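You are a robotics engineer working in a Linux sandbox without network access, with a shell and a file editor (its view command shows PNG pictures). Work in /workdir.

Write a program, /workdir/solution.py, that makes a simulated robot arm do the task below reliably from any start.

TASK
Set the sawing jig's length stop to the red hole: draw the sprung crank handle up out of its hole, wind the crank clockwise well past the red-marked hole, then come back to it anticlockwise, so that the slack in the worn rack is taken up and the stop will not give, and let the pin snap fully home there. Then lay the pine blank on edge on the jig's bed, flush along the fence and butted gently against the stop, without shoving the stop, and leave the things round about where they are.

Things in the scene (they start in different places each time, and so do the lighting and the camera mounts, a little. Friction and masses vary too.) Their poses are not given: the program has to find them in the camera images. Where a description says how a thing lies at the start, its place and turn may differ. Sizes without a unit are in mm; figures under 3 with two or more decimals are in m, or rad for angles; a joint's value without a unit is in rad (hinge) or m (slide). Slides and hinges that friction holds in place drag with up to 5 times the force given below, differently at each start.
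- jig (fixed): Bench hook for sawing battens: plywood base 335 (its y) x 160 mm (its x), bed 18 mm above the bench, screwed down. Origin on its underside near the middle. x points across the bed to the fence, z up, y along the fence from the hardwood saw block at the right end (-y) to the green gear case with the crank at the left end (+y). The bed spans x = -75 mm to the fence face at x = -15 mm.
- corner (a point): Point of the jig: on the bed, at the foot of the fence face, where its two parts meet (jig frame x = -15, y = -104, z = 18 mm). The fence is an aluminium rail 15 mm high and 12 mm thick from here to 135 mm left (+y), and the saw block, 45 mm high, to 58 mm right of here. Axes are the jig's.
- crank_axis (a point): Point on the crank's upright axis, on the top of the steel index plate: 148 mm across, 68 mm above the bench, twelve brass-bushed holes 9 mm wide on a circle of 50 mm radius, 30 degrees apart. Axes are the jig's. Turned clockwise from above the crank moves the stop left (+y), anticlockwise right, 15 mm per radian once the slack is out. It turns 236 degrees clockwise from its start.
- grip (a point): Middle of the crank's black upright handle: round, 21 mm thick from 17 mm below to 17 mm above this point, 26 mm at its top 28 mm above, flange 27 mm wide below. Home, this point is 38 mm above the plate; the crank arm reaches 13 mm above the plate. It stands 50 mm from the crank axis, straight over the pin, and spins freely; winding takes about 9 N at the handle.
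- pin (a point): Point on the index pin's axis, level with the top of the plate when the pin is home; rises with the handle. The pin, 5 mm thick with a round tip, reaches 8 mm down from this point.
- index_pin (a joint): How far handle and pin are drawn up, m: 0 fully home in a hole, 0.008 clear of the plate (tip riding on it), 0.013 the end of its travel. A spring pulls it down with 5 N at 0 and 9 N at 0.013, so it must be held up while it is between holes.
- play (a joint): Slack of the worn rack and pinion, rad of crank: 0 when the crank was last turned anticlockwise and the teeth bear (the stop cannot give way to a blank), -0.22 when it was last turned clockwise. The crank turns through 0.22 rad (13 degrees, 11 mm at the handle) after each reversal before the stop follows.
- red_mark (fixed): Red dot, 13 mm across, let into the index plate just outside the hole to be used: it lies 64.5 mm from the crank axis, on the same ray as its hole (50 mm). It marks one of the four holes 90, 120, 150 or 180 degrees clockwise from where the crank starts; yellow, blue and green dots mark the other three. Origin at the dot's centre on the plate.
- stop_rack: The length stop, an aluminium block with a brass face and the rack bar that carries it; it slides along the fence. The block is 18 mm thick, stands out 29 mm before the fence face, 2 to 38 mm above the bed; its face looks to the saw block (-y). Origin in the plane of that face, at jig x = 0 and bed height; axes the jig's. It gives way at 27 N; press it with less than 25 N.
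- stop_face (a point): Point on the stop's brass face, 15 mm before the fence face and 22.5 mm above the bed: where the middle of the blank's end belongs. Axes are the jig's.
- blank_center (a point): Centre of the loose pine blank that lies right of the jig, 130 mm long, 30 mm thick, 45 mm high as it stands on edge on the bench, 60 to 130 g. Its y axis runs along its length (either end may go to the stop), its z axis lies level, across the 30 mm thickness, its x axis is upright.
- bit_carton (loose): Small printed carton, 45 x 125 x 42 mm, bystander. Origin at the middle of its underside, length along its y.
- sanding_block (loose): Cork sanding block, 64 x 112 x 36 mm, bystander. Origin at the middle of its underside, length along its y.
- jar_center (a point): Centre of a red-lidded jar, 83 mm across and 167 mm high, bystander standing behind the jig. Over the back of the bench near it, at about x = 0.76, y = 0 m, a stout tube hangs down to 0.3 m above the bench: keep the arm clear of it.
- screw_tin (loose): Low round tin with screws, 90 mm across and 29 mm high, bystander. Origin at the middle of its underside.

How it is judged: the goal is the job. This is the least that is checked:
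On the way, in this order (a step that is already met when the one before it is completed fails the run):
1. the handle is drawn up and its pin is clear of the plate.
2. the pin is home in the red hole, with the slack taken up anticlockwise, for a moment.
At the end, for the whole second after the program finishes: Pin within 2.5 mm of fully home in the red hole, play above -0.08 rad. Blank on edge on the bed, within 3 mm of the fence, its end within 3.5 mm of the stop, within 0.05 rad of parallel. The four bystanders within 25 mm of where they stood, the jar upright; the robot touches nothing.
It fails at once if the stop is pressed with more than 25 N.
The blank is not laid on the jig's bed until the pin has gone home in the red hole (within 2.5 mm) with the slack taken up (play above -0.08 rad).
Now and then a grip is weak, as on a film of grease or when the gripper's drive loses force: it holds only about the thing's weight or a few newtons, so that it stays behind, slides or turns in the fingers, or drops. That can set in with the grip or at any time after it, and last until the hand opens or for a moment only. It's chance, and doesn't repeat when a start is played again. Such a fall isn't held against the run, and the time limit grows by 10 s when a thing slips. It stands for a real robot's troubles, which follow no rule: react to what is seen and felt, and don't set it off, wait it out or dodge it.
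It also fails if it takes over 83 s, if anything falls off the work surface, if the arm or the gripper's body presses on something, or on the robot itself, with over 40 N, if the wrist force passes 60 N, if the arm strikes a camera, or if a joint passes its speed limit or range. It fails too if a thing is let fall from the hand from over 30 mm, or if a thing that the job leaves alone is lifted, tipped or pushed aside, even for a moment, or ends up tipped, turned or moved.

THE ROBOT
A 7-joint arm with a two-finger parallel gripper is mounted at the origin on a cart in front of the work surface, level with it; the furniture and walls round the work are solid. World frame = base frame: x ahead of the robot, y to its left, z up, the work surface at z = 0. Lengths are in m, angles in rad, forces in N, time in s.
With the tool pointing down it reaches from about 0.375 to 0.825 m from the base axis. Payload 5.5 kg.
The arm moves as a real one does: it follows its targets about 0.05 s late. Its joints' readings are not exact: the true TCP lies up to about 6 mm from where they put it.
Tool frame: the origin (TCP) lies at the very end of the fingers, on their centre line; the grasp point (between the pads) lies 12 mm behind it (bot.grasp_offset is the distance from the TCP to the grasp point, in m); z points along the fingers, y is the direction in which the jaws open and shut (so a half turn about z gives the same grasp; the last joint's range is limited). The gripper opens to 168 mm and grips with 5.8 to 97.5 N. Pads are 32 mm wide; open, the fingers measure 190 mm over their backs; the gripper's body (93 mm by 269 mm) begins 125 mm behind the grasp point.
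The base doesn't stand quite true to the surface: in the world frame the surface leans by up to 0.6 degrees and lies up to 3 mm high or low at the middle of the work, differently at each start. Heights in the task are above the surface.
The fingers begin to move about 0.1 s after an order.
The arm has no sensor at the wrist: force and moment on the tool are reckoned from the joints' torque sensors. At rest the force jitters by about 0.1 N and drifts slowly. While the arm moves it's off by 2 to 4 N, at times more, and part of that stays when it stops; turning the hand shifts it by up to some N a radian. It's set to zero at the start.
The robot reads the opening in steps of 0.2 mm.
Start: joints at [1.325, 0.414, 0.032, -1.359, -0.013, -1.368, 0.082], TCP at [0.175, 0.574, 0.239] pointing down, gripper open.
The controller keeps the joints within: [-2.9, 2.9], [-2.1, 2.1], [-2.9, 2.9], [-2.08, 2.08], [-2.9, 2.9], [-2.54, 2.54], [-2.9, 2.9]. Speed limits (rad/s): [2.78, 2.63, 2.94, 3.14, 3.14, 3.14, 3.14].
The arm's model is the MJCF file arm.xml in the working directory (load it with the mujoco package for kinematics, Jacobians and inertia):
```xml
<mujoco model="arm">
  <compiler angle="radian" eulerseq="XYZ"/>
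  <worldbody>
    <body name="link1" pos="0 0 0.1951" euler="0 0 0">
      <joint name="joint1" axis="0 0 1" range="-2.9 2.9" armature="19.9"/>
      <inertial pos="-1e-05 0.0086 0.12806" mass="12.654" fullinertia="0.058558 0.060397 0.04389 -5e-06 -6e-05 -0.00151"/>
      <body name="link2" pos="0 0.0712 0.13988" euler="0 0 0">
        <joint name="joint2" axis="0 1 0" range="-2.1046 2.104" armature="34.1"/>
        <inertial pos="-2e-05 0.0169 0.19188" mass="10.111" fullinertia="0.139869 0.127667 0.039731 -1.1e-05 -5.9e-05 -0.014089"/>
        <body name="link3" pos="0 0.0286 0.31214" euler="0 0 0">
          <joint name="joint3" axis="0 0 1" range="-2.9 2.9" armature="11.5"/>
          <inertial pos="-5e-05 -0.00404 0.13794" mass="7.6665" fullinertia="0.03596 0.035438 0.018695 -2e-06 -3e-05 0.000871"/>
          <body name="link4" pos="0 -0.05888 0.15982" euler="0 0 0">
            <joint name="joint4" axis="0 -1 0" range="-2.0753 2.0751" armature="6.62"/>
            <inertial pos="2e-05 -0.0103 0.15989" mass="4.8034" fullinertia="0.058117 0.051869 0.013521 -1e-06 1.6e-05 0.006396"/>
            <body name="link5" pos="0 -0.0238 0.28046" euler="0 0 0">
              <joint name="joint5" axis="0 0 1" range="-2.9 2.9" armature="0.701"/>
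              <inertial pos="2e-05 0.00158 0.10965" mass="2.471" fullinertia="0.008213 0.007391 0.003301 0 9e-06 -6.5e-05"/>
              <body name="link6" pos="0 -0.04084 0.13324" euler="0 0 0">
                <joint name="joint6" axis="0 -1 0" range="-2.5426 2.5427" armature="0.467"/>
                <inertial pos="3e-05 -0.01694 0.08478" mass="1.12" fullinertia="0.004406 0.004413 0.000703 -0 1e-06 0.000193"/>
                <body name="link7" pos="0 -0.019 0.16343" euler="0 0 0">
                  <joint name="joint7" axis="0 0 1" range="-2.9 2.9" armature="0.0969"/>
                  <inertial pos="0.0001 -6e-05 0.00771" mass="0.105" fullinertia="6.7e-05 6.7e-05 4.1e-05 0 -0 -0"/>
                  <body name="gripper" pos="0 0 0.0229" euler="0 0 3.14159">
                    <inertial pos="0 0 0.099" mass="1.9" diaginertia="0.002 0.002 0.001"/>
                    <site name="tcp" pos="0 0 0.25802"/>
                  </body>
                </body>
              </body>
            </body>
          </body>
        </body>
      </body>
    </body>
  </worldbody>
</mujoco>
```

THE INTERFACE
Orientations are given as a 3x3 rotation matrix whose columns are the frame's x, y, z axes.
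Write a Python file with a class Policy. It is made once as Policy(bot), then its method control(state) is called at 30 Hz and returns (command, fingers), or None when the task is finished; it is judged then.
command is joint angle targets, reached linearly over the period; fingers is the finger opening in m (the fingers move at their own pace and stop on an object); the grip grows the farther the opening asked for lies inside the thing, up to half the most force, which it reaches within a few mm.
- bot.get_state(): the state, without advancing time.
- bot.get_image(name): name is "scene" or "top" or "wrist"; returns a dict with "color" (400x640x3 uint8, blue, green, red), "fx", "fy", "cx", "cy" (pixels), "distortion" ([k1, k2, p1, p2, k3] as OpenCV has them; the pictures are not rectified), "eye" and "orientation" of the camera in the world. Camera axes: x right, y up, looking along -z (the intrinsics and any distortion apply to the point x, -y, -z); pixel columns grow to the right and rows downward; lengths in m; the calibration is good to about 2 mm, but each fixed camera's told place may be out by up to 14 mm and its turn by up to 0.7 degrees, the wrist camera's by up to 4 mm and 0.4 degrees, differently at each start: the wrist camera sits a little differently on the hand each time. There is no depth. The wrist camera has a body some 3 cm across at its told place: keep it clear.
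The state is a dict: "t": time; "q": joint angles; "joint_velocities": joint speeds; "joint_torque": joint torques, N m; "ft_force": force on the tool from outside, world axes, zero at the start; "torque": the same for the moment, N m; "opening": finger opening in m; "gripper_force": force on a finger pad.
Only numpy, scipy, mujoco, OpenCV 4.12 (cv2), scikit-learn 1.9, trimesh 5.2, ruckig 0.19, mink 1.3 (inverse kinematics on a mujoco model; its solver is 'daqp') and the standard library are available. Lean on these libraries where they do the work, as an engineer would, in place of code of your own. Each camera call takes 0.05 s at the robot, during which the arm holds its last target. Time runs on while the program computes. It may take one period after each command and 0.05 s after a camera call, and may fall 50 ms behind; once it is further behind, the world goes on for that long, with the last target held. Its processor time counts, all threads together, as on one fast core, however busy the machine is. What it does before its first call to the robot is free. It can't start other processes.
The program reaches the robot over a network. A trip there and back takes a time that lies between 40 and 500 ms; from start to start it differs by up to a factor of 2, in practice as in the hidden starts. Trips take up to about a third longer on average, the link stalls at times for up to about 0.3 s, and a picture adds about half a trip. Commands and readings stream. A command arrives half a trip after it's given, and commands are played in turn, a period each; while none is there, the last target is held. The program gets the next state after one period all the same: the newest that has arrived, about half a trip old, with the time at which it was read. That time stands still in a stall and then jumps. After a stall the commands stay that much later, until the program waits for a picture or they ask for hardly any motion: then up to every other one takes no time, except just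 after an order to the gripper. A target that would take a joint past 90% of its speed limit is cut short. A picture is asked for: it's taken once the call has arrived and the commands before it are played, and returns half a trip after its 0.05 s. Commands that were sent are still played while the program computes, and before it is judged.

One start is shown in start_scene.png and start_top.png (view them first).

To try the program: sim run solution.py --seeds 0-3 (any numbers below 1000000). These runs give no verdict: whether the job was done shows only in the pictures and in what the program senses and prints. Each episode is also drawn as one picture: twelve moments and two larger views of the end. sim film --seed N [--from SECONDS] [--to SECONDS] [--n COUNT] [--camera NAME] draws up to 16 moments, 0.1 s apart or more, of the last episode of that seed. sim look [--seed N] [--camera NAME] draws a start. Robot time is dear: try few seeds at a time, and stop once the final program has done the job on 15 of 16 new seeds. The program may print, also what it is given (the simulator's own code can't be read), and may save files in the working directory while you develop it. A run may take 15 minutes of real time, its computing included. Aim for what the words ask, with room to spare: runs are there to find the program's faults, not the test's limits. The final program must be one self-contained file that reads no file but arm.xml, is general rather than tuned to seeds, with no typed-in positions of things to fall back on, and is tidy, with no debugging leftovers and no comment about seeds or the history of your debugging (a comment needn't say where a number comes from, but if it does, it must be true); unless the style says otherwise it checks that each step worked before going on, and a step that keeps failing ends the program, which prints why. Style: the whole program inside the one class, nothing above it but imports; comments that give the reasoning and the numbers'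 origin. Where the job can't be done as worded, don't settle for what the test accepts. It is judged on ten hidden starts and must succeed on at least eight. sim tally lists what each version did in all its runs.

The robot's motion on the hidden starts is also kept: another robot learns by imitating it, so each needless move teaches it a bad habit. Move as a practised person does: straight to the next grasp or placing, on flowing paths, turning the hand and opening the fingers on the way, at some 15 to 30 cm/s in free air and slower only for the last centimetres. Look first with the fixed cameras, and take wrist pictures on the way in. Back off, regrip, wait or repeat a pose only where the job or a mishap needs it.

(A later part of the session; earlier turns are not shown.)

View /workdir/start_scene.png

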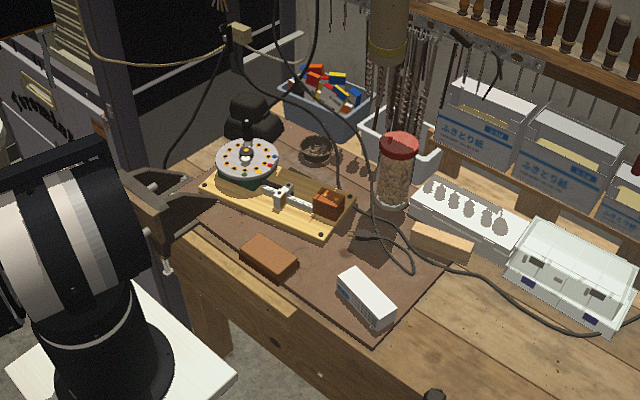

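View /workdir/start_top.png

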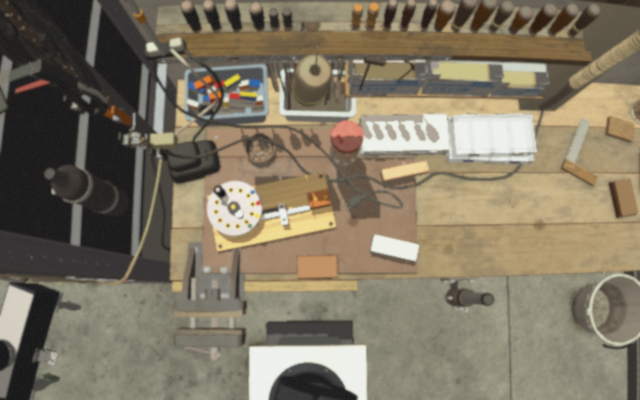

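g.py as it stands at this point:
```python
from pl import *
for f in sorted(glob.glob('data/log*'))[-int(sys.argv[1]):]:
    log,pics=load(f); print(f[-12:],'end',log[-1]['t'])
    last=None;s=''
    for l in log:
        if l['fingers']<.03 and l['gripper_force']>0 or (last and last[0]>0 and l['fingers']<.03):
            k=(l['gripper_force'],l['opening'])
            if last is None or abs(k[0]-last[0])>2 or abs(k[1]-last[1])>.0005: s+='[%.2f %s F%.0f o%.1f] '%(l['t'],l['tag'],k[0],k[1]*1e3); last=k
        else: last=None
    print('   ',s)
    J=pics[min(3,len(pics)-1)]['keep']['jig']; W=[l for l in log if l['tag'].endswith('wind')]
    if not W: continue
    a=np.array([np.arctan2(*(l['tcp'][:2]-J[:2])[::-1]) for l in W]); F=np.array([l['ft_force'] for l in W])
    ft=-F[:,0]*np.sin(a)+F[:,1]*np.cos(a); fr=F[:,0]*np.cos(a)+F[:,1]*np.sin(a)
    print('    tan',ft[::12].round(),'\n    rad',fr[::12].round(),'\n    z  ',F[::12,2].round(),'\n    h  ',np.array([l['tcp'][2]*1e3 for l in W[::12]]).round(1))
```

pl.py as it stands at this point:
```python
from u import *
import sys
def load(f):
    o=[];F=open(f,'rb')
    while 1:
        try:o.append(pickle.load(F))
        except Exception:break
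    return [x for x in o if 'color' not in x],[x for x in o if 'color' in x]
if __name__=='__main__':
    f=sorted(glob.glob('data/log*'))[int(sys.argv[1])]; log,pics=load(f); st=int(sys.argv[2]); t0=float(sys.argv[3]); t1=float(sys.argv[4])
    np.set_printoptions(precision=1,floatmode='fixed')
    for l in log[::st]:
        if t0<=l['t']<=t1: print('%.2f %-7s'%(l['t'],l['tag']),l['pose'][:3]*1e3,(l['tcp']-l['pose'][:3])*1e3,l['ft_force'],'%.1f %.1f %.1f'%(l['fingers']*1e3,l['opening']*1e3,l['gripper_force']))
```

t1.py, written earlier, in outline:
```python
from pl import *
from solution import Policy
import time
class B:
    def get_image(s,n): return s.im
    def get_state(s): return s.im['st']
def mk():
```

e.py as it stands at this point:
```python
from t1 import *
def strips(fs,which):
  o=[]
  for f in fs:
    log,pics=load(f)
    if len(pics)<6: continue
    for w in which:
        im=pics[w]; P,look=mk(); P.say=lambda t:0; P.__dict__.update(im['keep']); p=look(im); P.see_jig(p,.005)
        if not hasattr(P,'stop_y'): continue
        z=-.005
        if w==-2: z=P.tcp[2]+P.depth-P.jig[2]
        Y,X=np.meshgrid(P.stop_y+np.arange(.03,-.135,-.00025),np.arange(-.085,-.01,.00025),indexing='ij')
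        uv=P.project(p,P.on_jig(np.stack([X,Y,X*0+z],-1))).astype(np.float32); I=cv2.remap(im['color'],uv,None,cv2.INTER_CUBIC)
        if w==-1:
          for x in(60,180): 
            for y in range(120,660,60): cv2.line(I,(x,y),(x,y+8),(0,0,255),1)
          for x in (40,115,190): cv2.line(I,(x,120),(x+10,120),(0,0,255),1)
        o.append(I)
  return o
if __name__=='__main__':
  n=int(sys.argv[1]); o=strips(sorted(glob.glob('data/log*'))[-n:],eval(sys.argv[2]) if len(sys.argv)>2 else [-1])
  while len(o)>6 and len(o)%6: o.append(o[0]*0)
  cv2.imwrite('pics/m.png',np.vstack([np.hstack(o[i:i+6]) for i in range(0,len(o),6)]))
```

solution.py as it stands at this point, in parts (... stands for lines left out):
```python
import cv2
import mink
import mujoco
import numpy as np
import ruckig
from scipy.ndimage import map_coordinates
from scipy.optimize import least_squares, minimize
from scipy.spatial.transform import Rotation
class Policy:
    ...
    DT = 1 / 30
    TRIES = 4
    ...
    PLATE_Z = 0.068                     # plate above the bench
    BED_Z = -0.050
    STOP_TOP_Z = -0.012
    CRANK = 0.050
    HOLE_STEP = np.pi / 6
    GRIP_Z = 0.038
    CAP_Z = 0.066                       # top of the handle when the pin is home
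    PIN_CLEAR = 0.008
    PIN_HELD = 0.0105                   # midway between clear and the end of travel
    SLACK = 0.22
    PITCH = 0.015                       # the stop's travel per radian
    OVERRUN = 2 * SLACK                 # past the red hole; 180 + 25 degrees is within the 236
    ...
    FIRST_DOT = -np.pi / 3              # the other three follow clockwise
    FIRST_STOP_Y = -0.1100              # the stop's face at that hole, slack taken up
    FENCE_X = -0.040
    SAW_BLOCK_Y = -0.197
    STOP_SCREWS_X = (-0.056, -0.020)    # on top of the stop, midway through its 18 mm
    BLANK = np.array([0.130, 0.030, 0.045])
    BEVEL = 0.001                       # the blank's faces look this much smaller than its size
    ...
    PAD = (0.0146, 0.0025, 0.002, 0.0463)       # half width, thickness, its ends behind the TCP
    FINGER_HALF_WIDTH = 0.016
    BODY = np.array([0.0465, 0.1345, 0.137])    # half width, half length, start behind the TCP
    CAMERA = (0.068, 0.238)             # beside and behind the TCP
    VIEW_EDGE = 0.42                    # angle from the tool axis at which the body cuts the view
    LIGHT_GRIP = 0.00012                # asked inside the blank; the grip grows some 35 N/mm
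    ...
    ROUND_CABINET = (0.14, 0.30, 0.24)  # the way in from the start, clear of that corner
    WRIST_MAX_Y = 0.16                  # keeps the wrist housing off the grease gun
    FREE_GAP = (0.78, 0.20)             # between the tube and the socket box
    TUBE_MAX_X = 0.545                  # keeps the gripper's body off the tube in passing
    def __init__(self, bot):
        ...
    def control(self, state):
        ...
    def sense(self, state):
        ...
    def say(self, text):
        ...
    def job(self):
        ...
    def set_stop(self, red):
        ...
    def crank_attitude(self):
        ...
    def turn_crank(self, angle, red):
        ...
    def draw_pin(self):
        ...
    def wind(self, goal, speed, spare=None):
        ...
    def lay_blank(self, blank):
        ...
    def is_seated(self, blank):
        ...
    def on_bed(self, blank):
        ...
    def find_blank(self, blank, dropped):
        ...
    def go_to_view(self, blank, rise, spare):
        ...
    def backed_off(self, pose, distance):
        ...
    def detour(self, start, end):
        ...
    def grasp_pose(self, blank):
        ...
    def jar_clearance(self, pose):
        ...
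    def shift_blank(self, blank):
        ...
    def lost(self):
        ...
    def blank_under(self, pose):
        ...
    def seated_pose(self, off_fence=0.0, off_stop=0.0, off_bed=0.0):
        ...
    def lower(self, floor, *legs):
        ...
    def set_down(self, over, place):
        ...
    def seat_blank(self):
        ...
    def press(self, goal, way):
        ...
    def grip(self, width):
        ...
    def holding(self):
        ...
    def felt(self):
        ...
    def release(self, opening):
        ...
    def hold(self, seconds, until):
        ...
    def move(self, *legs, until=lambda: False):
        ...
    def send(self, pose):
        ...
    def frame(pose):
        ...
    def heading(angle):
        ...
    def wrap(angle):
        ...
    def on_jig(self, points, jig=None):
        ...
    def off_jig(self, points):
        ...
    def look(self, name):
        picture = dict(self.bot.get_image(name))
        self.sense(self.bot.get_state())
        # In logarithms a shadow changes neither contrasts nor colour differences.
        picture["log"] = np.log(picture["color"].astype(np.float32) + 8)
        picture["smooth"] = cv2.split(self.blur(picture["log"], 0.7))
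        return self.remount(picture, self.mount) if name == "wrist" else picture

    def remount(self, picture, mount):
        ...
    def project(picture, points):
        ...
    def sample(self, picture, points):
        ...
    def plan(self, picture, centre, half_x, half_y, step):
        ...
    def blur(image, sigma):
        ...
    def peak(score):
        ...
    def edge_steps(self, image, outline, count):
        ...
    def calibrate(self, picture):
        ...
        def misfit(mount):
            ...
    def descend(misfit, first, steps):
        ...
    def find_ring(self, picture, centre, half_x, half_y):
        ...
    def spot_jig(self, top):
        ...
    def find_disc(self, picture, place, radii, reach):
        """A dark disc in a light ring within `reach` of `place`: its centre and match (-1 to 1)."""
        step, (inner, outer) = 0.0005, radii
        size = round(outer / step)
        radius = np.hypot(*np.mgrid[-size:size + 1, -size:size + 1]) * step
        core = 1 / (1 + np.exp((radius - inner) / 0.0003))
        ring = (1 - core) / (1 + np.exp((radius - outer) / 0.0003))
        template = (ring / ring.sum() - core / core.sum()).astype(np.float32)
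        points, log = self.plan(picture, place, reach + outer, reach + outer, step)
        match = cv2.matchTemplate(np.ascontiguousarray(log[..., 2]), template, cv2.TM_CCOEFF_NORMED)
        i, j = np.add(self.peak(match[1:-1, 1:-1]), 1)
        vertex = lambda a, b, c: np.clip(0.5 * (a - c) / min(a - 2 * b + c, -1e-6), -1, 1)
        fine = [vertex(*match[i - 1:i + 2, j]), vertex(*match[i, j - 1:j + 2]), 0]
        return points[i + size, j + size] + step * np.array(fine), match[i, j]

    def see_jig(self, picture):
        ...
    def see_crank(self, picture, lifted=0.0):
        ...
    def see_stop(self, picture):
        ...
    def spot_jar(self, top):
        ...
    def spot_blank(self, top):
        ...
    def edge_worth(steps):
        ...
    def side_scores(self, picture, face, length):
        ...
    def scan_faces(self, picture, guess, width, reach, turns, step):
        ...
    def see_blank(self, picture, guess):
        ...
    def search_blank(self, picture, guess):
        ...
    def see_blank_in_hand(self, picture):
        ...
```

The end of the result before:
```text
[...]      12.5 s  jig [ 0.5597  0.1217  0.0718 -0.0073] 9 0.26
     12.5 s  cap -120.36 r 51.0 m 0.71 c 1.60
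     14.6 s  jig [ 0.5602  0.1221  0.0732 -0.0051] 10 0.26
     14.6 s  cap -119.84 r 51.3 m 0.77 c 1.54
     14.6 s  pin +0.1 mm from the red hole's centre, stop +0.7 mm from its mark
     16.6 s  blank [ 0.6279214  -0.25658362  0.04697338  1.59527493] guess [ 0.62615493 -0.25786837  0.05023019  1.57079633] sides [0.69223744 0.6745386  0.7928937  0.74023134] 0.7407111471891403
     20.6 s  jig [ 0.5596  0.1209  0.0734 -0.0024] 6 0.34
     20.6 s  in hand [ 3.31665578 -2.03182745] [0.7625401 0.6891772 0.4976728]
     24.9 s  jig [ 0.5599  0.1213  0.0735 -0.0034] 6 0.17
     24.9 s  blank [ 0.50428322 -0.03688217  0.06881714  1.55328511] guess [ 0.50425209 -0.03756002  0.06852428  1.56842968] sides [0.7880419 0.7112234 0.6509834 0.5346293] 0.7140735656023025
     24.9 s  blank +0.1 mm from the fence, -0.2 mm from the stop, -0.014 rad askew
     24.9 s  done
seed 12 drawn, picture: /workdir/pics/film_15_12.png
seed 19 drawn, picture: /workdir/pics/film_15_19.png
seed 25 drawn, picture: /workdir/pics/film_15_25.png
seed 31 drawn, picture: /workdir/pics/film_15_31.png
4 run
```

```bash
cd /workdir; python g.py 4; cat > pk.py <<'E'
from pl import *
np.set_printoptions(precision=1,floatmode='fixed')
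for f in sorted(glob.glob('data/log*'))[-int(sys.argv[1]):]:
    log,pics=load(f); print(f[-12:],log[-1]['t']); 
    import itertools
    for tag,g in itertools.groupby(log,key=lambda l:l['tag']):
        g=list(g); F=np.array([l['ft_force'] for l in g]); n=np.linalg.norm(F,axis=1)
        if n.max()>float(sys.argv[2]): print('   ',tag,'%.1f-%.1f'%(g[0]['t'],g[-1]['t']),F[n.argmax()],'at %.2f'%g[n.argmax()]['t'])
E
python pk.py 4 7
cat > caps.py <<'E'
from t1 import *
o=[]
for f in sorted(glob.glob('data/log*'))[-int(sys.argv[1]):]:
    log,pics=load(f); row=[]
    for i,im in enumerate(pics[2:]):
        if 'stop_y' in im['keep']: break
        P,look=mk(); P.say=lambda t:0; P.__dict__.update(im['keep']); P.jig=pics[i+3]['keep']['jig'].copy() if i+3<len(pics) else P.jig; p=look(im)
        lift=.0105 if im['st']['gripper_force']>5 else 0
        try: a=P.see_crank(p,lift)
        except RuntimeError: continue
        c=P.on_jig(.05*P.heading(a)+[0,0,.066+lift]); pts,L=P.plan(p,c,.02,.02,.00016); I=np.clip(np.exp(L)-8,0,255); I=(255*(I/255)**.6).astype(np.uint8)
        cv2.circle(I,(125,125),31,(0,0,255),1);cv2.circle(I,(125,125),81,(0,0,255),1); row.append(I)
    row=(row+[np.zeros((251,251,3),np.uint8)]*6)[:6]; o.append(np.hstack(row))
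cv2.imwrite('pics/m2.png',np.vstack(o))
E
python caps.py 4; python e.py 4 [-2,-1]
```

View /workdir/pics/m2.png

View /workdir/pics/m.png

```text
83663892.pkl end 24.5833
    [5.51 turn_/grip F1 o26.4] [5.54 draw_/move F49 o24.2] [18.27 shift/move F49 o29.9] [21.23 seat_/lower F39 o29.9] [21.32 seat_/lower F10 o30.1] 
    tan [ 2.  2.  9.  8.  9.  9.  7.  7.  7.  8.  7.  8.  7.  7. -4.] 
    rad [-7. -6. -6. -5. -3. -4. -2. -1.  1. -4. -6. -1.  2.  2.  8.] 
    z   [-10.  -9.  -9.  -8.  -9. -10.  -9.  -9. -10. -11.  -9. -10.  -9.  -9.  -8.] 
    h   [104.4 105.5 106.5 106.2 106.3 106.2 106.1 106.  105.5 105.5 105.5 105.4 105.2 105.  105.2]
83685336.pkl end 34.5167
    [5.54 draw_/move F49 o24.2] [17.01 shift/move F49 o29.9] [19.90 seat_/lower F15 o29.9] [19.93 seat_/lower F7 o30.1] [20.73 press/move F4 o30.1] [25.12 shift/move F49 o29.7] [26.30 seat_/lower F7 o29.9] [26.33 seat_/lower F4 o30.1] [27.89 press/move F7 o30.1] [31.36 shift/grip F3 o30.1] [31.39 shift/move F49 o29.7] [31.57 shift/move F29 o29.9] [31.61 shift/move F20 o29.9] [31.66 shift/move F18 o29.9] [32.02 set_d/lower F49 o29.6] [32.04 set_d/lower F22 o29.7] [32.07 set_d/lower F11 o29.9] [32.12 set_d/lower F6 o30.1] 
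    tan [ 3.  1. 11.  9.  9.  9.  8.  9.  8.  8.  6.  6. -3.] 
    rad [-3. -5. -5. -5. -4. -6. -7. -5. -5. -8. -9. -4.  5.] 
    z   [-7. -8. -7. -4. -7. -6. -8. -7. -7. -8. -7. -7. -6.] 
    h   [103.  105.2 104.8 104.1 102.8 103.4 103.9 104.6 104.3 104.3 104.4 104.4 103.3]
23065355.pkl end 27.1167
    [5.41 draw_/move F49 o24.2] [16.02 shift/move F49 o29.9] [16.21 shift/move F21 o29.9] [16.23 shift/move F9 o29.9] [16.28 set_d/lower F4 o30.1] [17.35 set_d/lower F49 o29.7] [17.37 set_d/lower F24 o29.9] [17.44 set_d/lower F5 o30.1] [20.95 shift/move F49 o29.9] [23.81 seat_/lower F12 o30.1] [23.83 seat_/lower F8 o30.1] 
    tan [-0.  2. 11. 10. 10.  9. 10.  9.  8. -1.] 
    rad [-6. -3. -3.  1.  3.  1.  4.  1. -2.  3.] 
    z   [-11.  -9. -10.  -9. -10. -11. -10. -11. -11.  -7.] 
    h   [104.2 105.2 106.5 106.9 106.5 106.1 105.8 105.4 105.7 103.1]
66367348.pkl end 23.9083
    [5.36 draw_/move F48 o24.2] [17.63 shift/grip F6 o30.1] [17.67 shift/move F49 o29.9] [20.55 seat_/lower F13 o30.1] [20.58 seat_/lower F8 o30.1] [21.52 press/move F5 o30.1] 
    tan [  2.   1.   9.   8.   7.   7.   6.   7.   8.   8.   6.   7.   8.  -1. -11.] 
    rad [ -4.  -6. -14.  -7.  -6.  -7.  -6.  -6. -10.  -5.  -3.   1.   3.   6.   2.] 
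    z   [ -8. -10.  -6. -10.  -9.  -8.  -9.  -8.  -7.  -8.  -8.  -8.  -8.  -9.  -7.] 
    h   [103.1 105.1 105.1 105.5 105.3 105.1 105.1 105.  104.9 104.9 104.5 104.2 104.1 103.6 102. ]
83663892.pkl 24.5833
    draw_/move 5.5-6.0 [-8.7 -4.0 -6.3] at 5.92
    draw_/hold 6.1-6.2 [ -6.4  -1.9 -10.2] at 6.19
    turn_/wind 6.2-12.0 [  9.2   5.3 -12.3] at 9.91
    relea/hold 12.0-12.8 [-11.3  -0.7  -9.7] at 12.78
83685336.pkl 34.5167
    draw_/move 5.5-6.0 [-3.4  1.9 -6.4] at 6.03
    draw_/hold 6.1-6.1 [-3.5  1.2 -7.9] at 6.12
    turn_/wind 6.2-11.1 [ 8.7 10.2 -8.1] at 9.94
    relea/hold 11.1-11.9 [-9.2 -5.5 -5.2] at 11.69
    press/move 20.4-21.7 [ -4.0 -10.6   2.2] at 20.93
    relea/hold 21.7-22.0 [-3.0 -9.9  3.2] at 21.88
    shift/move 25.1-25.7 [ -4.7 -31.2  -6.6] at 25.64
    seat_/lower 25.7-26.6 [ -6.1 -49.4  -0.7] at 26.01
    press/move 26.6-27.9 [-5.6 -9.4 11.3] at 27.89
    relea/hold 27.9-28.2 [-5.7 -2.9 16.0] at 28.18
    shift/move 31.4-31.7 [-12.4   2.6   0.6] at 31.66
    set_d/lower 31.7-33.0 [-14.8  -1.3  16.6] at 32.99
    relea/hold 33.0-33.3 [-16.4  -0.5  17.7] at 33.12
23065355.pkl 27.1167
    set_s/move 0.0-3.5 [-7.1  1.3 -1.6] at 2.77
    draw_/move 5.4-5.9 [-4.0 -0.6 -9.6] at 5.92
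    draw_/hold 6.0-6.0 [ -5.2  -2.4 -11.5] at 6.00
    turn_/wind 6.0-9.9 [ -8.1  11.3 -10.4] at 6.73
    relea/hold 10.0-10.4 [ -5.4  -4.6 -10.5] at 10.36
    set_d/lower 16.3-17.4 [-3.2 10.3 77.0] at 17.35
    relea/hold 17.5-17.9 [2.2 0.3 8.3] at 17.69
66367348.pkl 23.9083
    set_s/move 0.0-3.4 [-8.4  1.3 -0.9] at 3.02
    draw_/move 5.4-5.9 [-3.8 -1.8 -8.0] at 5.87
    draw_/hold 5.9-5.9 [-5.4 -1.5 -8.9] at 5.90
    turn_/wind 6.0-11.9 [-14.4   7.6  -7.4] at 6.72
    relea/hold 11.9-12.4 [-9.5  2.7 -8.8] at 12.22
    press/move 21.0-22.3 [ -6.0 -12.7   0.9] at 21.48
Traceback (most recent call last):
  File "/workdir/e.py", line 21, in <module>
    n=int(sys.argv[1]); o=strips(sorted(glob.glob('data/log*'))[-n:],eval(sys.argv[2]) if len(sys.argv)>2 else [-1])
                          ~~~~~~^^^^^^^^^^^^^^^^^^^^^^^^^^^^^^^^^^^^^^^^^^^^^^^^^^^^^^^^^^^^^^^^^^^^^^^^^^^^^^^^^^^^
  File "/workdir/e.py", line 8, in strips
    im=pics[w]; P,look=mk(); P.say=lambda t:0; P.__dict__.update(im['keep']); p=look(im); P.see_jig(p,.005)
                                                                                          ~~~~~~~~~^^^^^^^^
TypeError: Policy.see_jig() takes 2 positional arguments but 3 were given
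```

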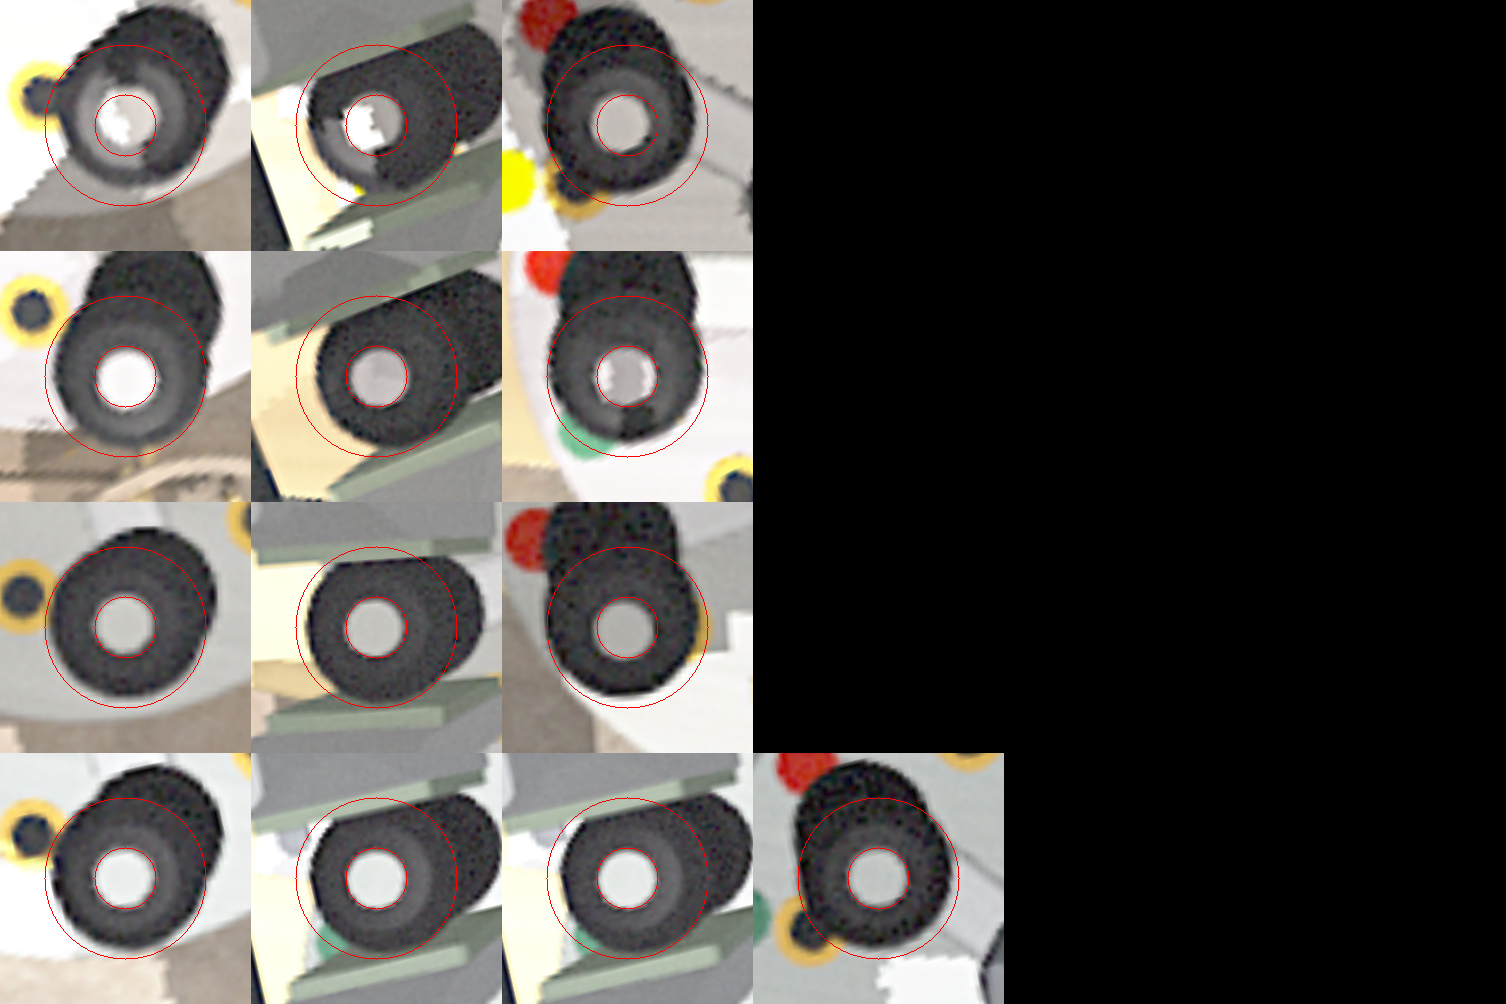

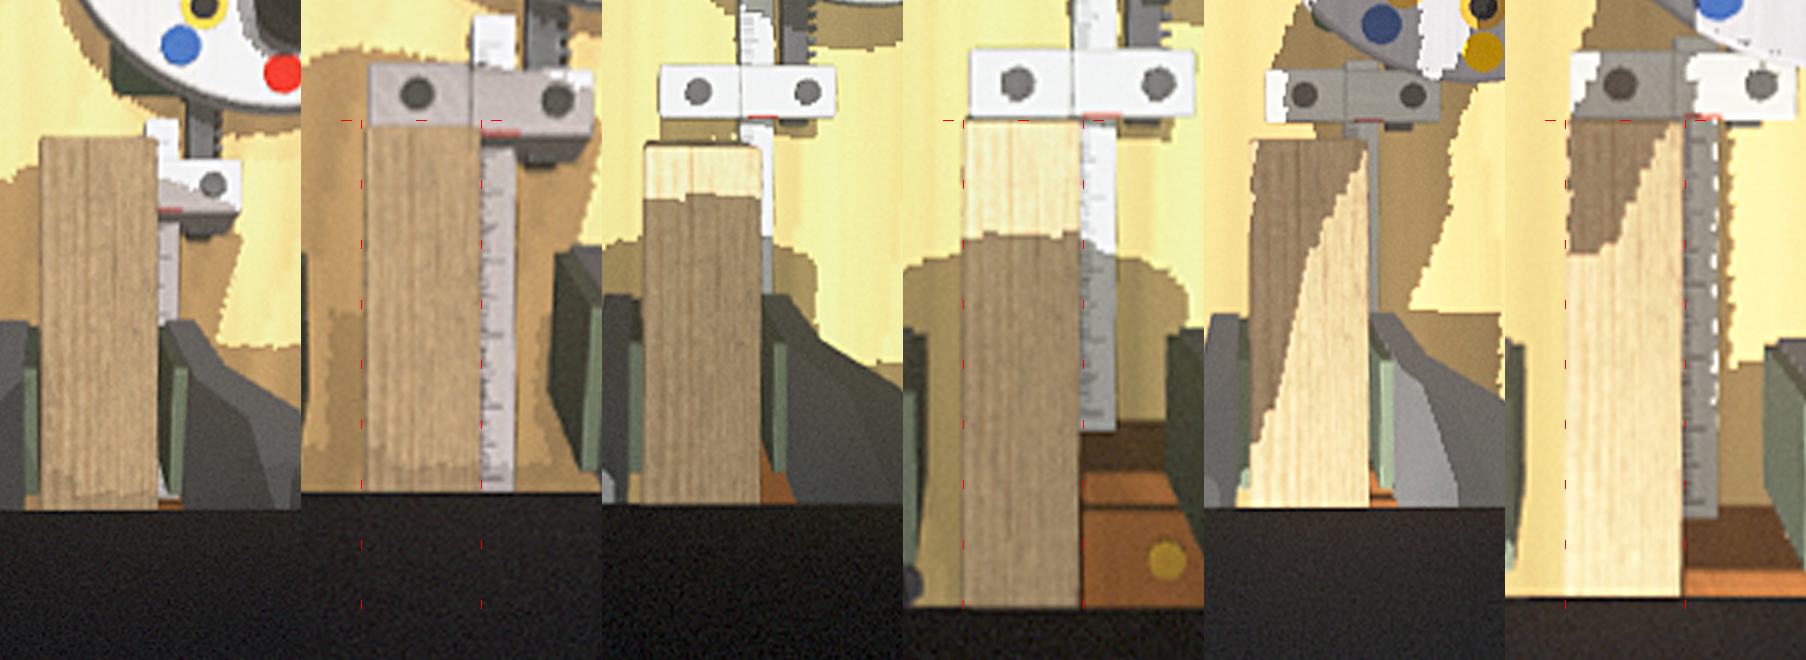

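```bash
cd /workdir; sed -i 's/P.see_jig(p,.005)/P.see_jig(p)/' e.py; python e.py 4 [-2,-1]; cat > ct.py <<'E'
from t1 import *
np.set_printoptions(precision=1,floatmode='fixed')
for f in sorted(glob.glob('data/log*'))[-int(sys.argv[1]):]:
    log,pics=load(f); pr=[i for i,l in enumerate(log) if l['tag'].startswith('press')]
    if not pr: continue
    i0=pr[0]; im=[p for p in pics if p['st']['t']>log[i0]['t']]
    if not im: continue
    P,look=mk(); P.__dict__.update(im[0]['keep']); P.pose=log[i0]['pose']; S=P.off_jig(P.seated_pose()[:3]); R=fk(log[i0]['q'])[1]; print(f[-12:])
    c,s=np.cos(P.jig[3]),np.sin(P.jig[3]); M=np.array([[c,s,0],[-s,c,0],[0,0,1]])
    for l in log[i0:i0+56:4]: print('  %.2f %-11s'%(l['t'],l['tag']),(P.off_jig(l['pose'][:3])-S)*1e3,(P.off_jig(l['tcp'])-S)*1e3,M@l['ft_force'],round(l['gripper_force'],1))
E
python ct.py 4
```

View /workdir/pics/m.png

```text
83663892.pkl
  21.68 press/move  [-2.0 -1.5  3.0] [-4.1 -4.5  4.5] [-0.3  1.6 -2.3] 9.8
  21.83 press/move  [-2.0 -0.6  3.0] [-3.6 -4.2  3.3] [ 0.2  0.9 -0.8] 9.7
  21.94 press/move  [-2.0  0.3  3.0] [-3.4 -2.8  2.6] [-1.8  0.3 -1.1] 9.7
  22.10 press/move  [-2.0  1.2  3.0] [-3.3 -1.2  2.4] [-1.5  1.2 -0.9] 9.7
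  22.23 press/move  [-2.0  1.5  3.0] [-3.2  0.0  2.5] [-1.0 -0.2 -1.9] 9.7
  22.37 press/move  [-1.6  1.5  2.2] [-2.8  1.1  2.6] [-1.2  0.0 -1.0] 9.7
  22.48 press/move  [-1.2  1.5  1.4] [-2.4  1.6  2.7] [-1.8 -0.3 -0.3] 9.7
  22.62 press/move  [-0.8  1.5  0.5] [-1.4  1.7  2.5] [-2.0  0.1 -1.9] 9.7
  22.77 press/move  [-0.4  1.5 -0.3] [-1.1  1.7  1.4] [-0.4 -0.3 -2.0] 9.7
  22.90 press/move  [ 0.1  1.5 -1.1] [-1.0  1.7  0.5] [-2.3 -0.3 -0.9] 9.7
  23.00 press/move  [ 0.5  1.5 -1.9] [-0.9  1.7 -0.1] [-3.1  0.4 -1.1] 9.8
  23.12 relea/hold  [ 0.5  1.5 -2.0] [-0.8  1.8 -1.0] [-4.3  0.2 -0.2] 10.1
  23.30 relea/hold  [ 0.5  1.5 -2.0] [-0.6  1.7 -2.2] [-6.0 -0.0 -0.9] 10.7
  23.43 relea/hold  [ 0.5  1.5 -2.0] [ 0.0  1.7 -2.4] [-1.7 -0.3 -2.2] 0.0
83685336.pkl
  20.38 press/move  [-2.0 -1.5  3.0] [-3.9 -3.9  3.5] [-2.2  0.3  0.8] 6.0
  20.51 press/move  [-2.0 -0.6  3.0] [-3.7 -2.0  2.8] [-1.0  1.5  2.1] 6.0
  20.60 press/move  [-2.0  0.3  3.0] [-3.4 -1.5  2.6] [-1.1  0.6  1.9] 6.0
  20.77 press/move  [-2.0  1.2  3.0] [-2.4 -0.9  3.0] [-1.9 -5.3  2.0] 4.2
  20.88 press/move  [-1.7  1.2  2.4] [-2.3 -0.7  3.1] [ -2.8 -10.3   2.7] 4.6
  21.04 press/move  [-1.3  1.2  1.6] [-2.3  0.2  3.0] [ -2.9 -10.0   3.3] 4.6
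  21.17 press/move  [-0.9  1.2  0.8] [-2.2  0.2  2.5] [-2.7 -8.1  4.4] 4.5
  21.31 press/move  [-0.5  1.2 -0.1] [-1.7  0.3  1.5] [-2.6 -9.9  4.4] 4.5
  21.44 press/move  [-0.0  1.2 -0.9] [-1.3  0.3  0.6] [-1.8 -9.2  3.6] 4.5
  21.54 press/move  [ 0.4  1.2 -1.7] [-1.0  0.3  0.0] [-2.2 -9.8  2.7] 4.5
  21.71 relea/hold  [ 0.5  1.2 -2.0] [-0.5  0.3 -1.1] [ -1.9 -10.2   3.1] 4.5
  21.82 relea/hold  [ 0.5  1.2 -2.0] [-0.2  0.3 -1.8] [ -2.8 -10.0   2.9] 4.5
  21.98 relea/hold  [ 0.5  1.2 -2.0] [ 0.1  0.4 -2.1] [-1.6 -2.1  1.8] 0.0
  22.10 go_to/move  [ 0.5  1.2 -0.4] [ 0.3  0.6 -2.1] [-1.5 -0.9  1.3] 0.0
23065355.pkl
  24.27 press/move  [-2.0 -1.5  3.0] [-4.1 -5.0  3.4] [ 0.3  2.3 -2.8] 6.9
  24.41 press/move  [-2.0 -0.6  3.0] [-3.0 -3.4  2.8] [ 0.6  2.1 -3.9] 6.9
  24.52 press/move  [-2.0  0.3  3.0] [-2.4 -2.1  2.7] [ 0.9  1.0 -3.2] 6.9
  24.68 press/move  [-2.0  1.2  3.0] [-2.0 -0.5  3.0] [ 1.6  1.6 -3.3] 6.9
  24.81 press/move  [-2.0  1.5  3.0] [-1.9  0.7  3.0] [ 1.6  1.8 -3.6] 6.9
  24.94 press/move  [-1.6  1.5  2.2] [-1.7  1.7  3.0] [ 1.1  1.1 -1.6] 6.9
  25.03 press/move  [-1.2  1.5  1.4] [-1.7  1.7  2.9] [ 0.9  2.1 -1.4] 6.9
  25.21 press/move  [-0.8  1.5  0.5] [-2.1  1.6  1.9] [ 0.7  2.4 -1.5] 6.9
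  25.34 press/move  [-0.4  1.5 -0.3] [-1.6  1.8  1.5] [ 0.6 -0.3 -1.0] 6.9
  25.46 press/move  [ 0.1  1.5 -1.1] [-1.3  1.7  0.7] [-0.5 -0.8 -1.6] 6.9
  25.61 press/move  [ 0.5  1.5 -1.9] [-1.0  1.8 -0.3] [-0.8 -3.2 -1.3] 6.9
  25.74 relea/hold  [ 0.5  1.5 -2.0] [-0.7  1.8 -1.2] [-0.1 -5.4 -0.7] 6.7
  25.87 relea/hold  [ 0.5  1.5 -2.0] [-0.4  1.9 -2.0] [-0.5 -6.6 -0.9] 6.6
  25.98 relea/hold  [ 0.5  1.5 -2.0] [-0.3  1.9 -2.3] [-0.4 -6.2 -0.9] 6.6
66367348.pkl
  21.01 press/move  [-2.0 -1.5  3.0] [-3.3 -4.6  3.7] [-2.6 -0.3 -1.1] 7.4
  21.13 press/move  [-2.0 -0.6  3.0] [-2.6 -2.9  3.4] [-1.2 -0.5 -1.6] 7.4
  21.27 press/move  [-2.0  0.3  3.0] [-2.8 -1.6  2.9] [-1.6 -0.5 -1.5] 7.4
  21.42 press/move  [-2.0  1.2  3.0] [-2.6 -0.5  2.9] [-3.5 -6.5 -0.1] 7.3
  21.55 press/move  [-1.7  1.2  2.4] [-2.1  0.1  2.8] [-2.2 -8.4 -0.2] 4.2
  21.68 press/move  [-1.3  1.2  1.6] [-1.9  0.6  2.8] [-3.2 -9.5  0.9] 4.4
  21.82 press/move  [-0.9  1.2  0.8] [-1.9  0.6  2.2] [-3.0 -4.4  0.8] 4.4
  21.92 press/move  [-0.5  1.2 -0.1] [-1.9  0.6  1.3] [-1.7 -4.9 -0.1] 4.4
  22.08 press/move  [-0.0  1.2 -0.9] [-1.7  0.6  0.1] [-2.4 -4.5  0.2] 4.4
  22.22 press/move  [ 0.4  1.2 -1.7] [-1.3  0.6 -0.7] [-2.6 -4.3  0.5] 4.4
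  22.35 relea/hold  [ 0.5  1.2 -2.0] [-0.8  0.5 -1.5] [-3.6 -4.9  0.4] 4.4
  22.48 relea/hold  [ 0.5  1.2 -2.0] [-0.5  0.6 -2.3] [-2.9 -5.1 -0.2] 4.4
  22.62 relea/hold  [ 0.5  1.2 -2.0] [-0.4  1.1 -2.5] [-1.8 -0.9 -0.6] 0.0
  22.74 go_to/move  [ 0.5  0.7 -0.5] [-0.1  1.4 -2.3] [-2.3 -0.7 -0.3] 0.0
```

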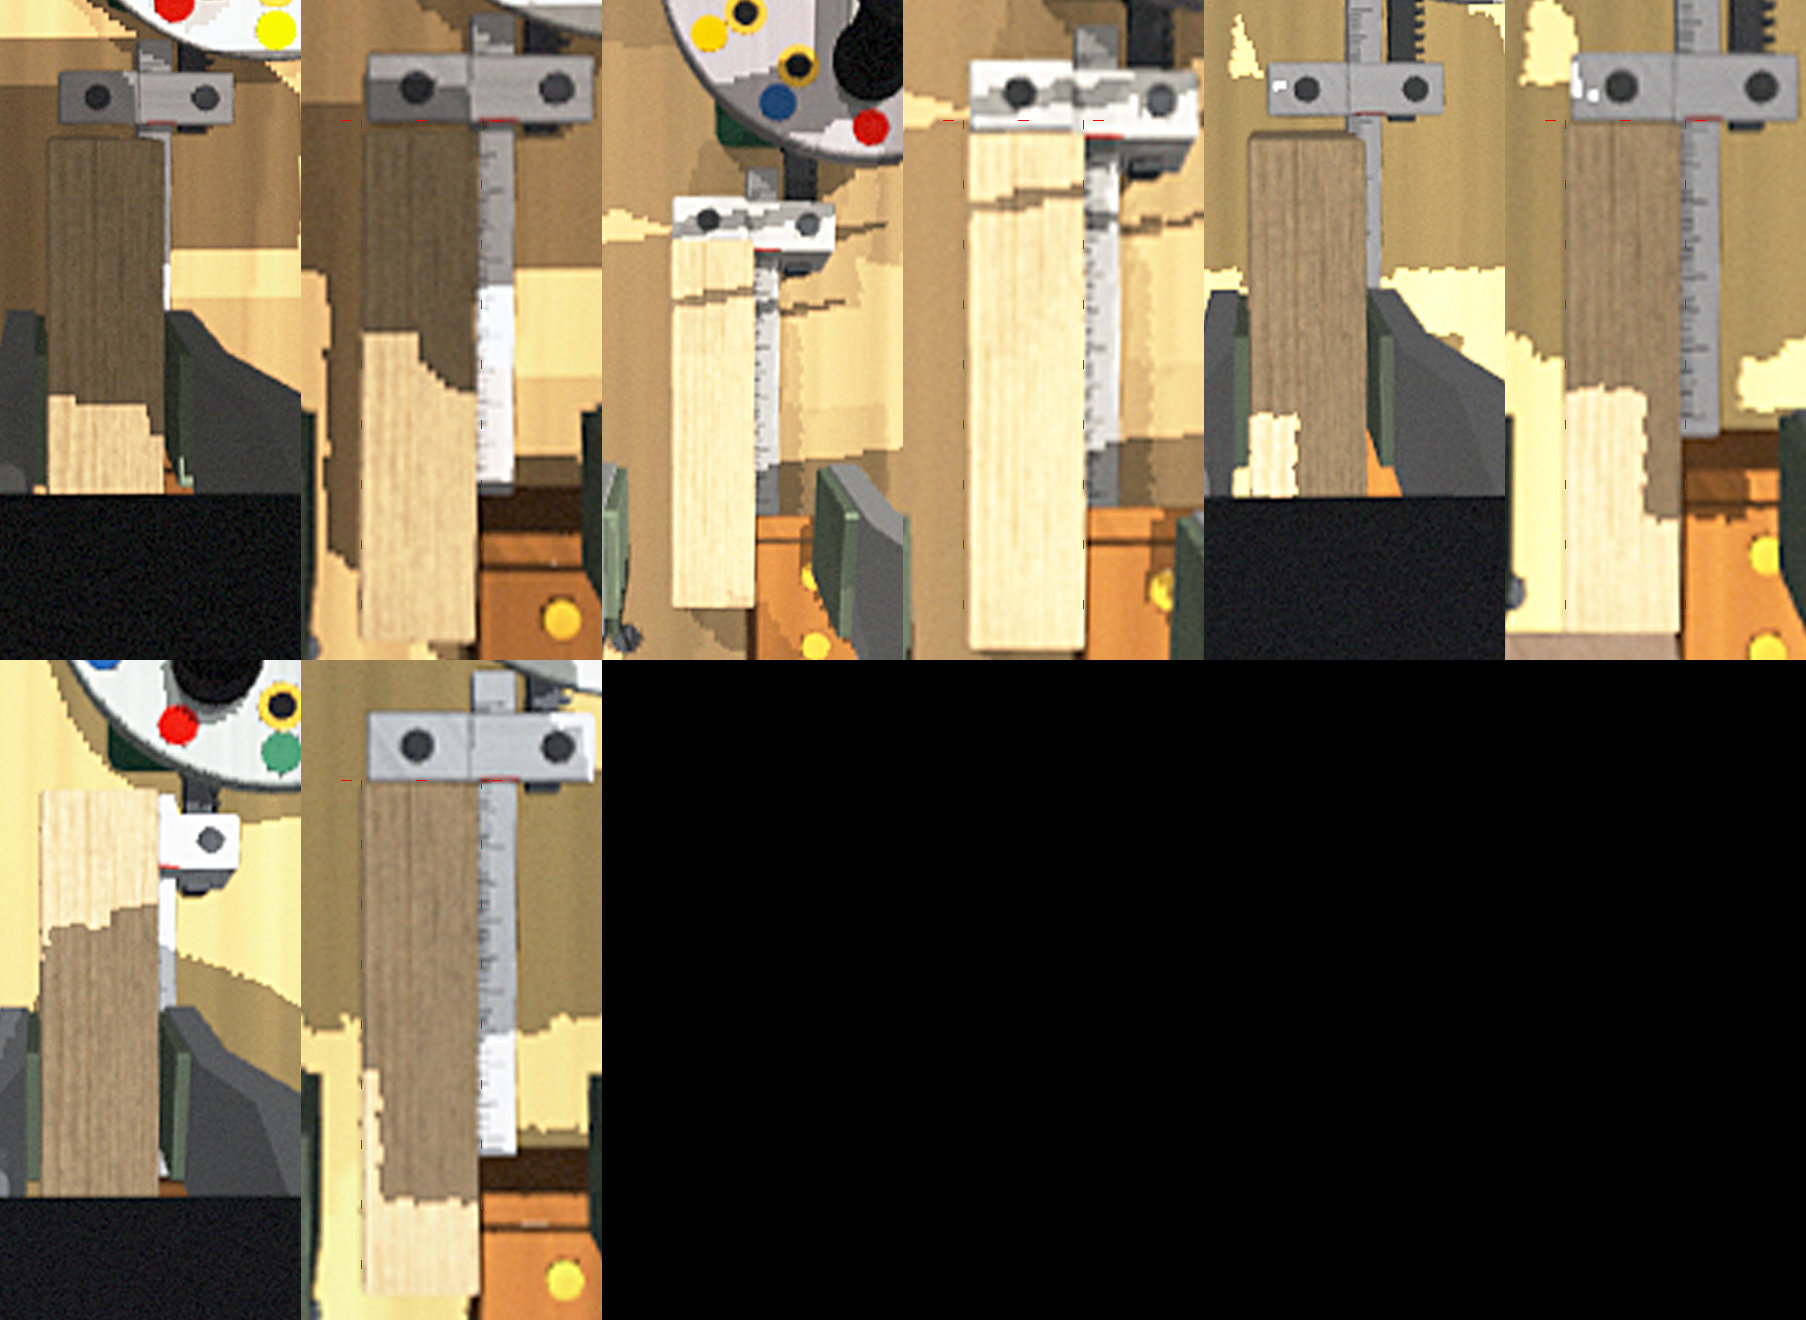

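```bash
cd /workdir; cat > t2.py <<'E'
from t1 import *
import re
R=[];res=[]
for f in sorted(glob.glob('data/log*'))[2:]:
    log,pics=load(f); out=[]
    for i,im in enumerate(pics[2:]):
        if 'stop_y' in im['keep'] or i+3>=len(pics): break
        P,look=mk(); T=[]; P.say=T.append; P.__dict__.update(im['keep']); P.jig=pics[i+3]['keep']['jig'].copy(); p=look(im)
        a=P.see_crank(p,.0105 if im['st']['gripper_force']>5 else 0); out.append(T[0].split('] ')[1]+' '+T[1][4:-7])
    print(' | '.join(out))
E
python t2.py
python - <<'E'
exec(open('ed.py').read())
rep('''        match = cv2.matchTemplate(np.ascontiguousarray(log[..., 2]), template, cv2.TM_CCOEFF_NORMED)
        i, j = np.add(self.peak(match[1:-1, 1:-1]), 1)
''','''        patch = log[..., 2].copy()
        for _ in range(2):
            match = cv2.matchTemplate(patch, template, cv2.TM_CCOEFF_NORMED)
            i, j = np.add(self.peak(match[1:-1, 1:-1]), 1)
            # A shadow across the disc would pull the match aside: flatten both shades.
            window = patch[i:i + len(core), j:j + len(core)]
            dark, light = np.percentile(window[core > 0.9], 70), np.percentile(window[ring > 0.7], 30)
            if light > dark + 0.2:
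                patch = np.clip(patch, dark, light)
''')
rep('''        picture["log"] = np.log(picture["color"].astype(np.float32) + 8)
        picture["smooth"] = cv2.split(self.blur(picture["log"], 0.7))
        return self.remount(picture, self.mount) if name == "wrist" else picture
''','''        log = np.log(picture["color"].astype(np.float32) + 8)
        if name == "wrist":
            picture = self.remount(picture, self.mount)
            # Cut off the gripper's body, whose edge could pass for the blank's end.
            edge = picture["eye"] + self.axes @ [-np.sin(self.VIEW_EDGE), 0, np.cos(self.VIEW_EDGE)]
            log = log[:round(self.project(picture, edge)[1]) - 3]
        return dict(picture, log=log, smooth=cv2.split(self.blur(log, 0.7)))
''')
save()
E
echo; python t2.py
python - <<'E'
from pl import *
for f in sorted(glob.glob('data/log*'))[2:]:
    log,pics=load(f); I=pics[1]['color'][:,200:440].astype(float).mean((1,2)); print(np.argmin(np.diff(I[255:290]))+255, pics[2]['keep']['mount'])
E
```

```text

9 0.10 29.20 r 49.8 m 0.90 | 9 0.12 -95.44 r 50.2 m 0.88 | 9 0.12 -90.41 r 50.3 m 0.88 | 10 0.16 -89.63 r 50.7 m 0.83
7 0.18 30.40 r 49.5 m 0.90 | 9 0.08 -64.93 r 49.4 m 0.88 | 10 0.14 -61.15 r 49.4 m 0.88 | 10 0.23 -59.47 r 49.4 m 0.87 | 10 0.12 -59.25 r 49.5 m 0.87
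10 0.06 30.41 r 49.7 m 0.91 | 9 0.20 -154.47 r 50.5 m 0.88 | 9 0.24 -150.98 r 50.4 m 0.88 | 10 0.22 -149.35 r 50.4 m 0.88
9 0.11 27.93 r 49.2 m 0.68 | 9 0.25 -120.36 r 51.0 m 0.71 | 10 0.26 -119.83 r 51.3 m 0.77
11 0.19 29.20 r 50.8 m 0.85 | 10 0.19 -88.81 r 49.2 m 0.80 | 10 0.18 -88.01 r 50.5 m 0.80
9 0.45 28.79 r 49.4 m 0.88 | 9 0.16 -60.72 r 50.0 m 0.84 | 10 0.19 -60.25 r 50.8 m 0.81
9 0.11 30.27 r 49.8 m 0.81 | 9 0.10 -122.70 r 49.6 m 0.82 | 9 0.13 -120.28 r 49.6 m 0.82 | 10 0.13 -118.31 r 50.4 m 0.81


8 0.06 29.22 r 49.8 m 0.93 | 9 0.14 -95.45 r 50.3 m 0.91 | 9 0.12 -90.41 r 50.3 m 0.91 | 10 0.20 -89.65 r 50.8 m 0.91
6 0.19 30.37 r 49.5 m 0.94 | 10 0.15 -64.88 r 49.4 m 0.93 | 10 0.12 -61.17 r 49.5 m 0.93 | 10 0.24 -59.48 r 49.5 m 0.92 | 10 0.12 -59.26 r 49.5 m 0.90
10 0.06 30.39 r 49.7 m 0.94 | 9 0.18 -154.46 r 50.4 m 0.91 | 9 0.35 -150.91 r 50.4 m 0.91 | 10 0.30 -149.39 r 50.4 m 0.92
9 0.13 28.69 r 49.0 m 0.89 | 9 0.23 -120.05 r 51.0 m 0.75 | 10 0.25 -119.68 r 51.3 m 0.91
11 0.21 29.21 r 50.7 m 0.93 | 10 0.22 -88.74 r 49.2 m 0.87 | 10 0.21 -88.03 r 50.5 m 0.90
9 0.43 28.79 r 49.4 m 0.93 | 9 0.16 -60.73 r 50.2 m 0.89 | 10 0.19 -60.12 r 50.7 m 0.89
9 0.10 30.17 r 49.8 m 0.92 | 9 0.10 -122.60 r 49.7 m 0.90 | 9 0.10 -120.22 r 49.7 m 0.91 | 10 0.10 -118.39 r 50.4 m 0.93
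273 [-0.3612  3.3083  1.6698  0.3928]
268 [-1.7689  4.0198  4.4842 -0.029 ]
274 [ 0.0611 -0.5367  3.3642 -0.2052]
268 [-1.5643  0.2238  3.6754  0.095 ]
261 [-3.9474 -3.5699  0.556  -0.6002]
273 [-0.3466  3.3262 -0.3611  0.4046]
271 [-1.3111  1.9775 -0.4723 -0.5407]
267 [-2.9756  0.7796  2.6567 -0.1207]
```

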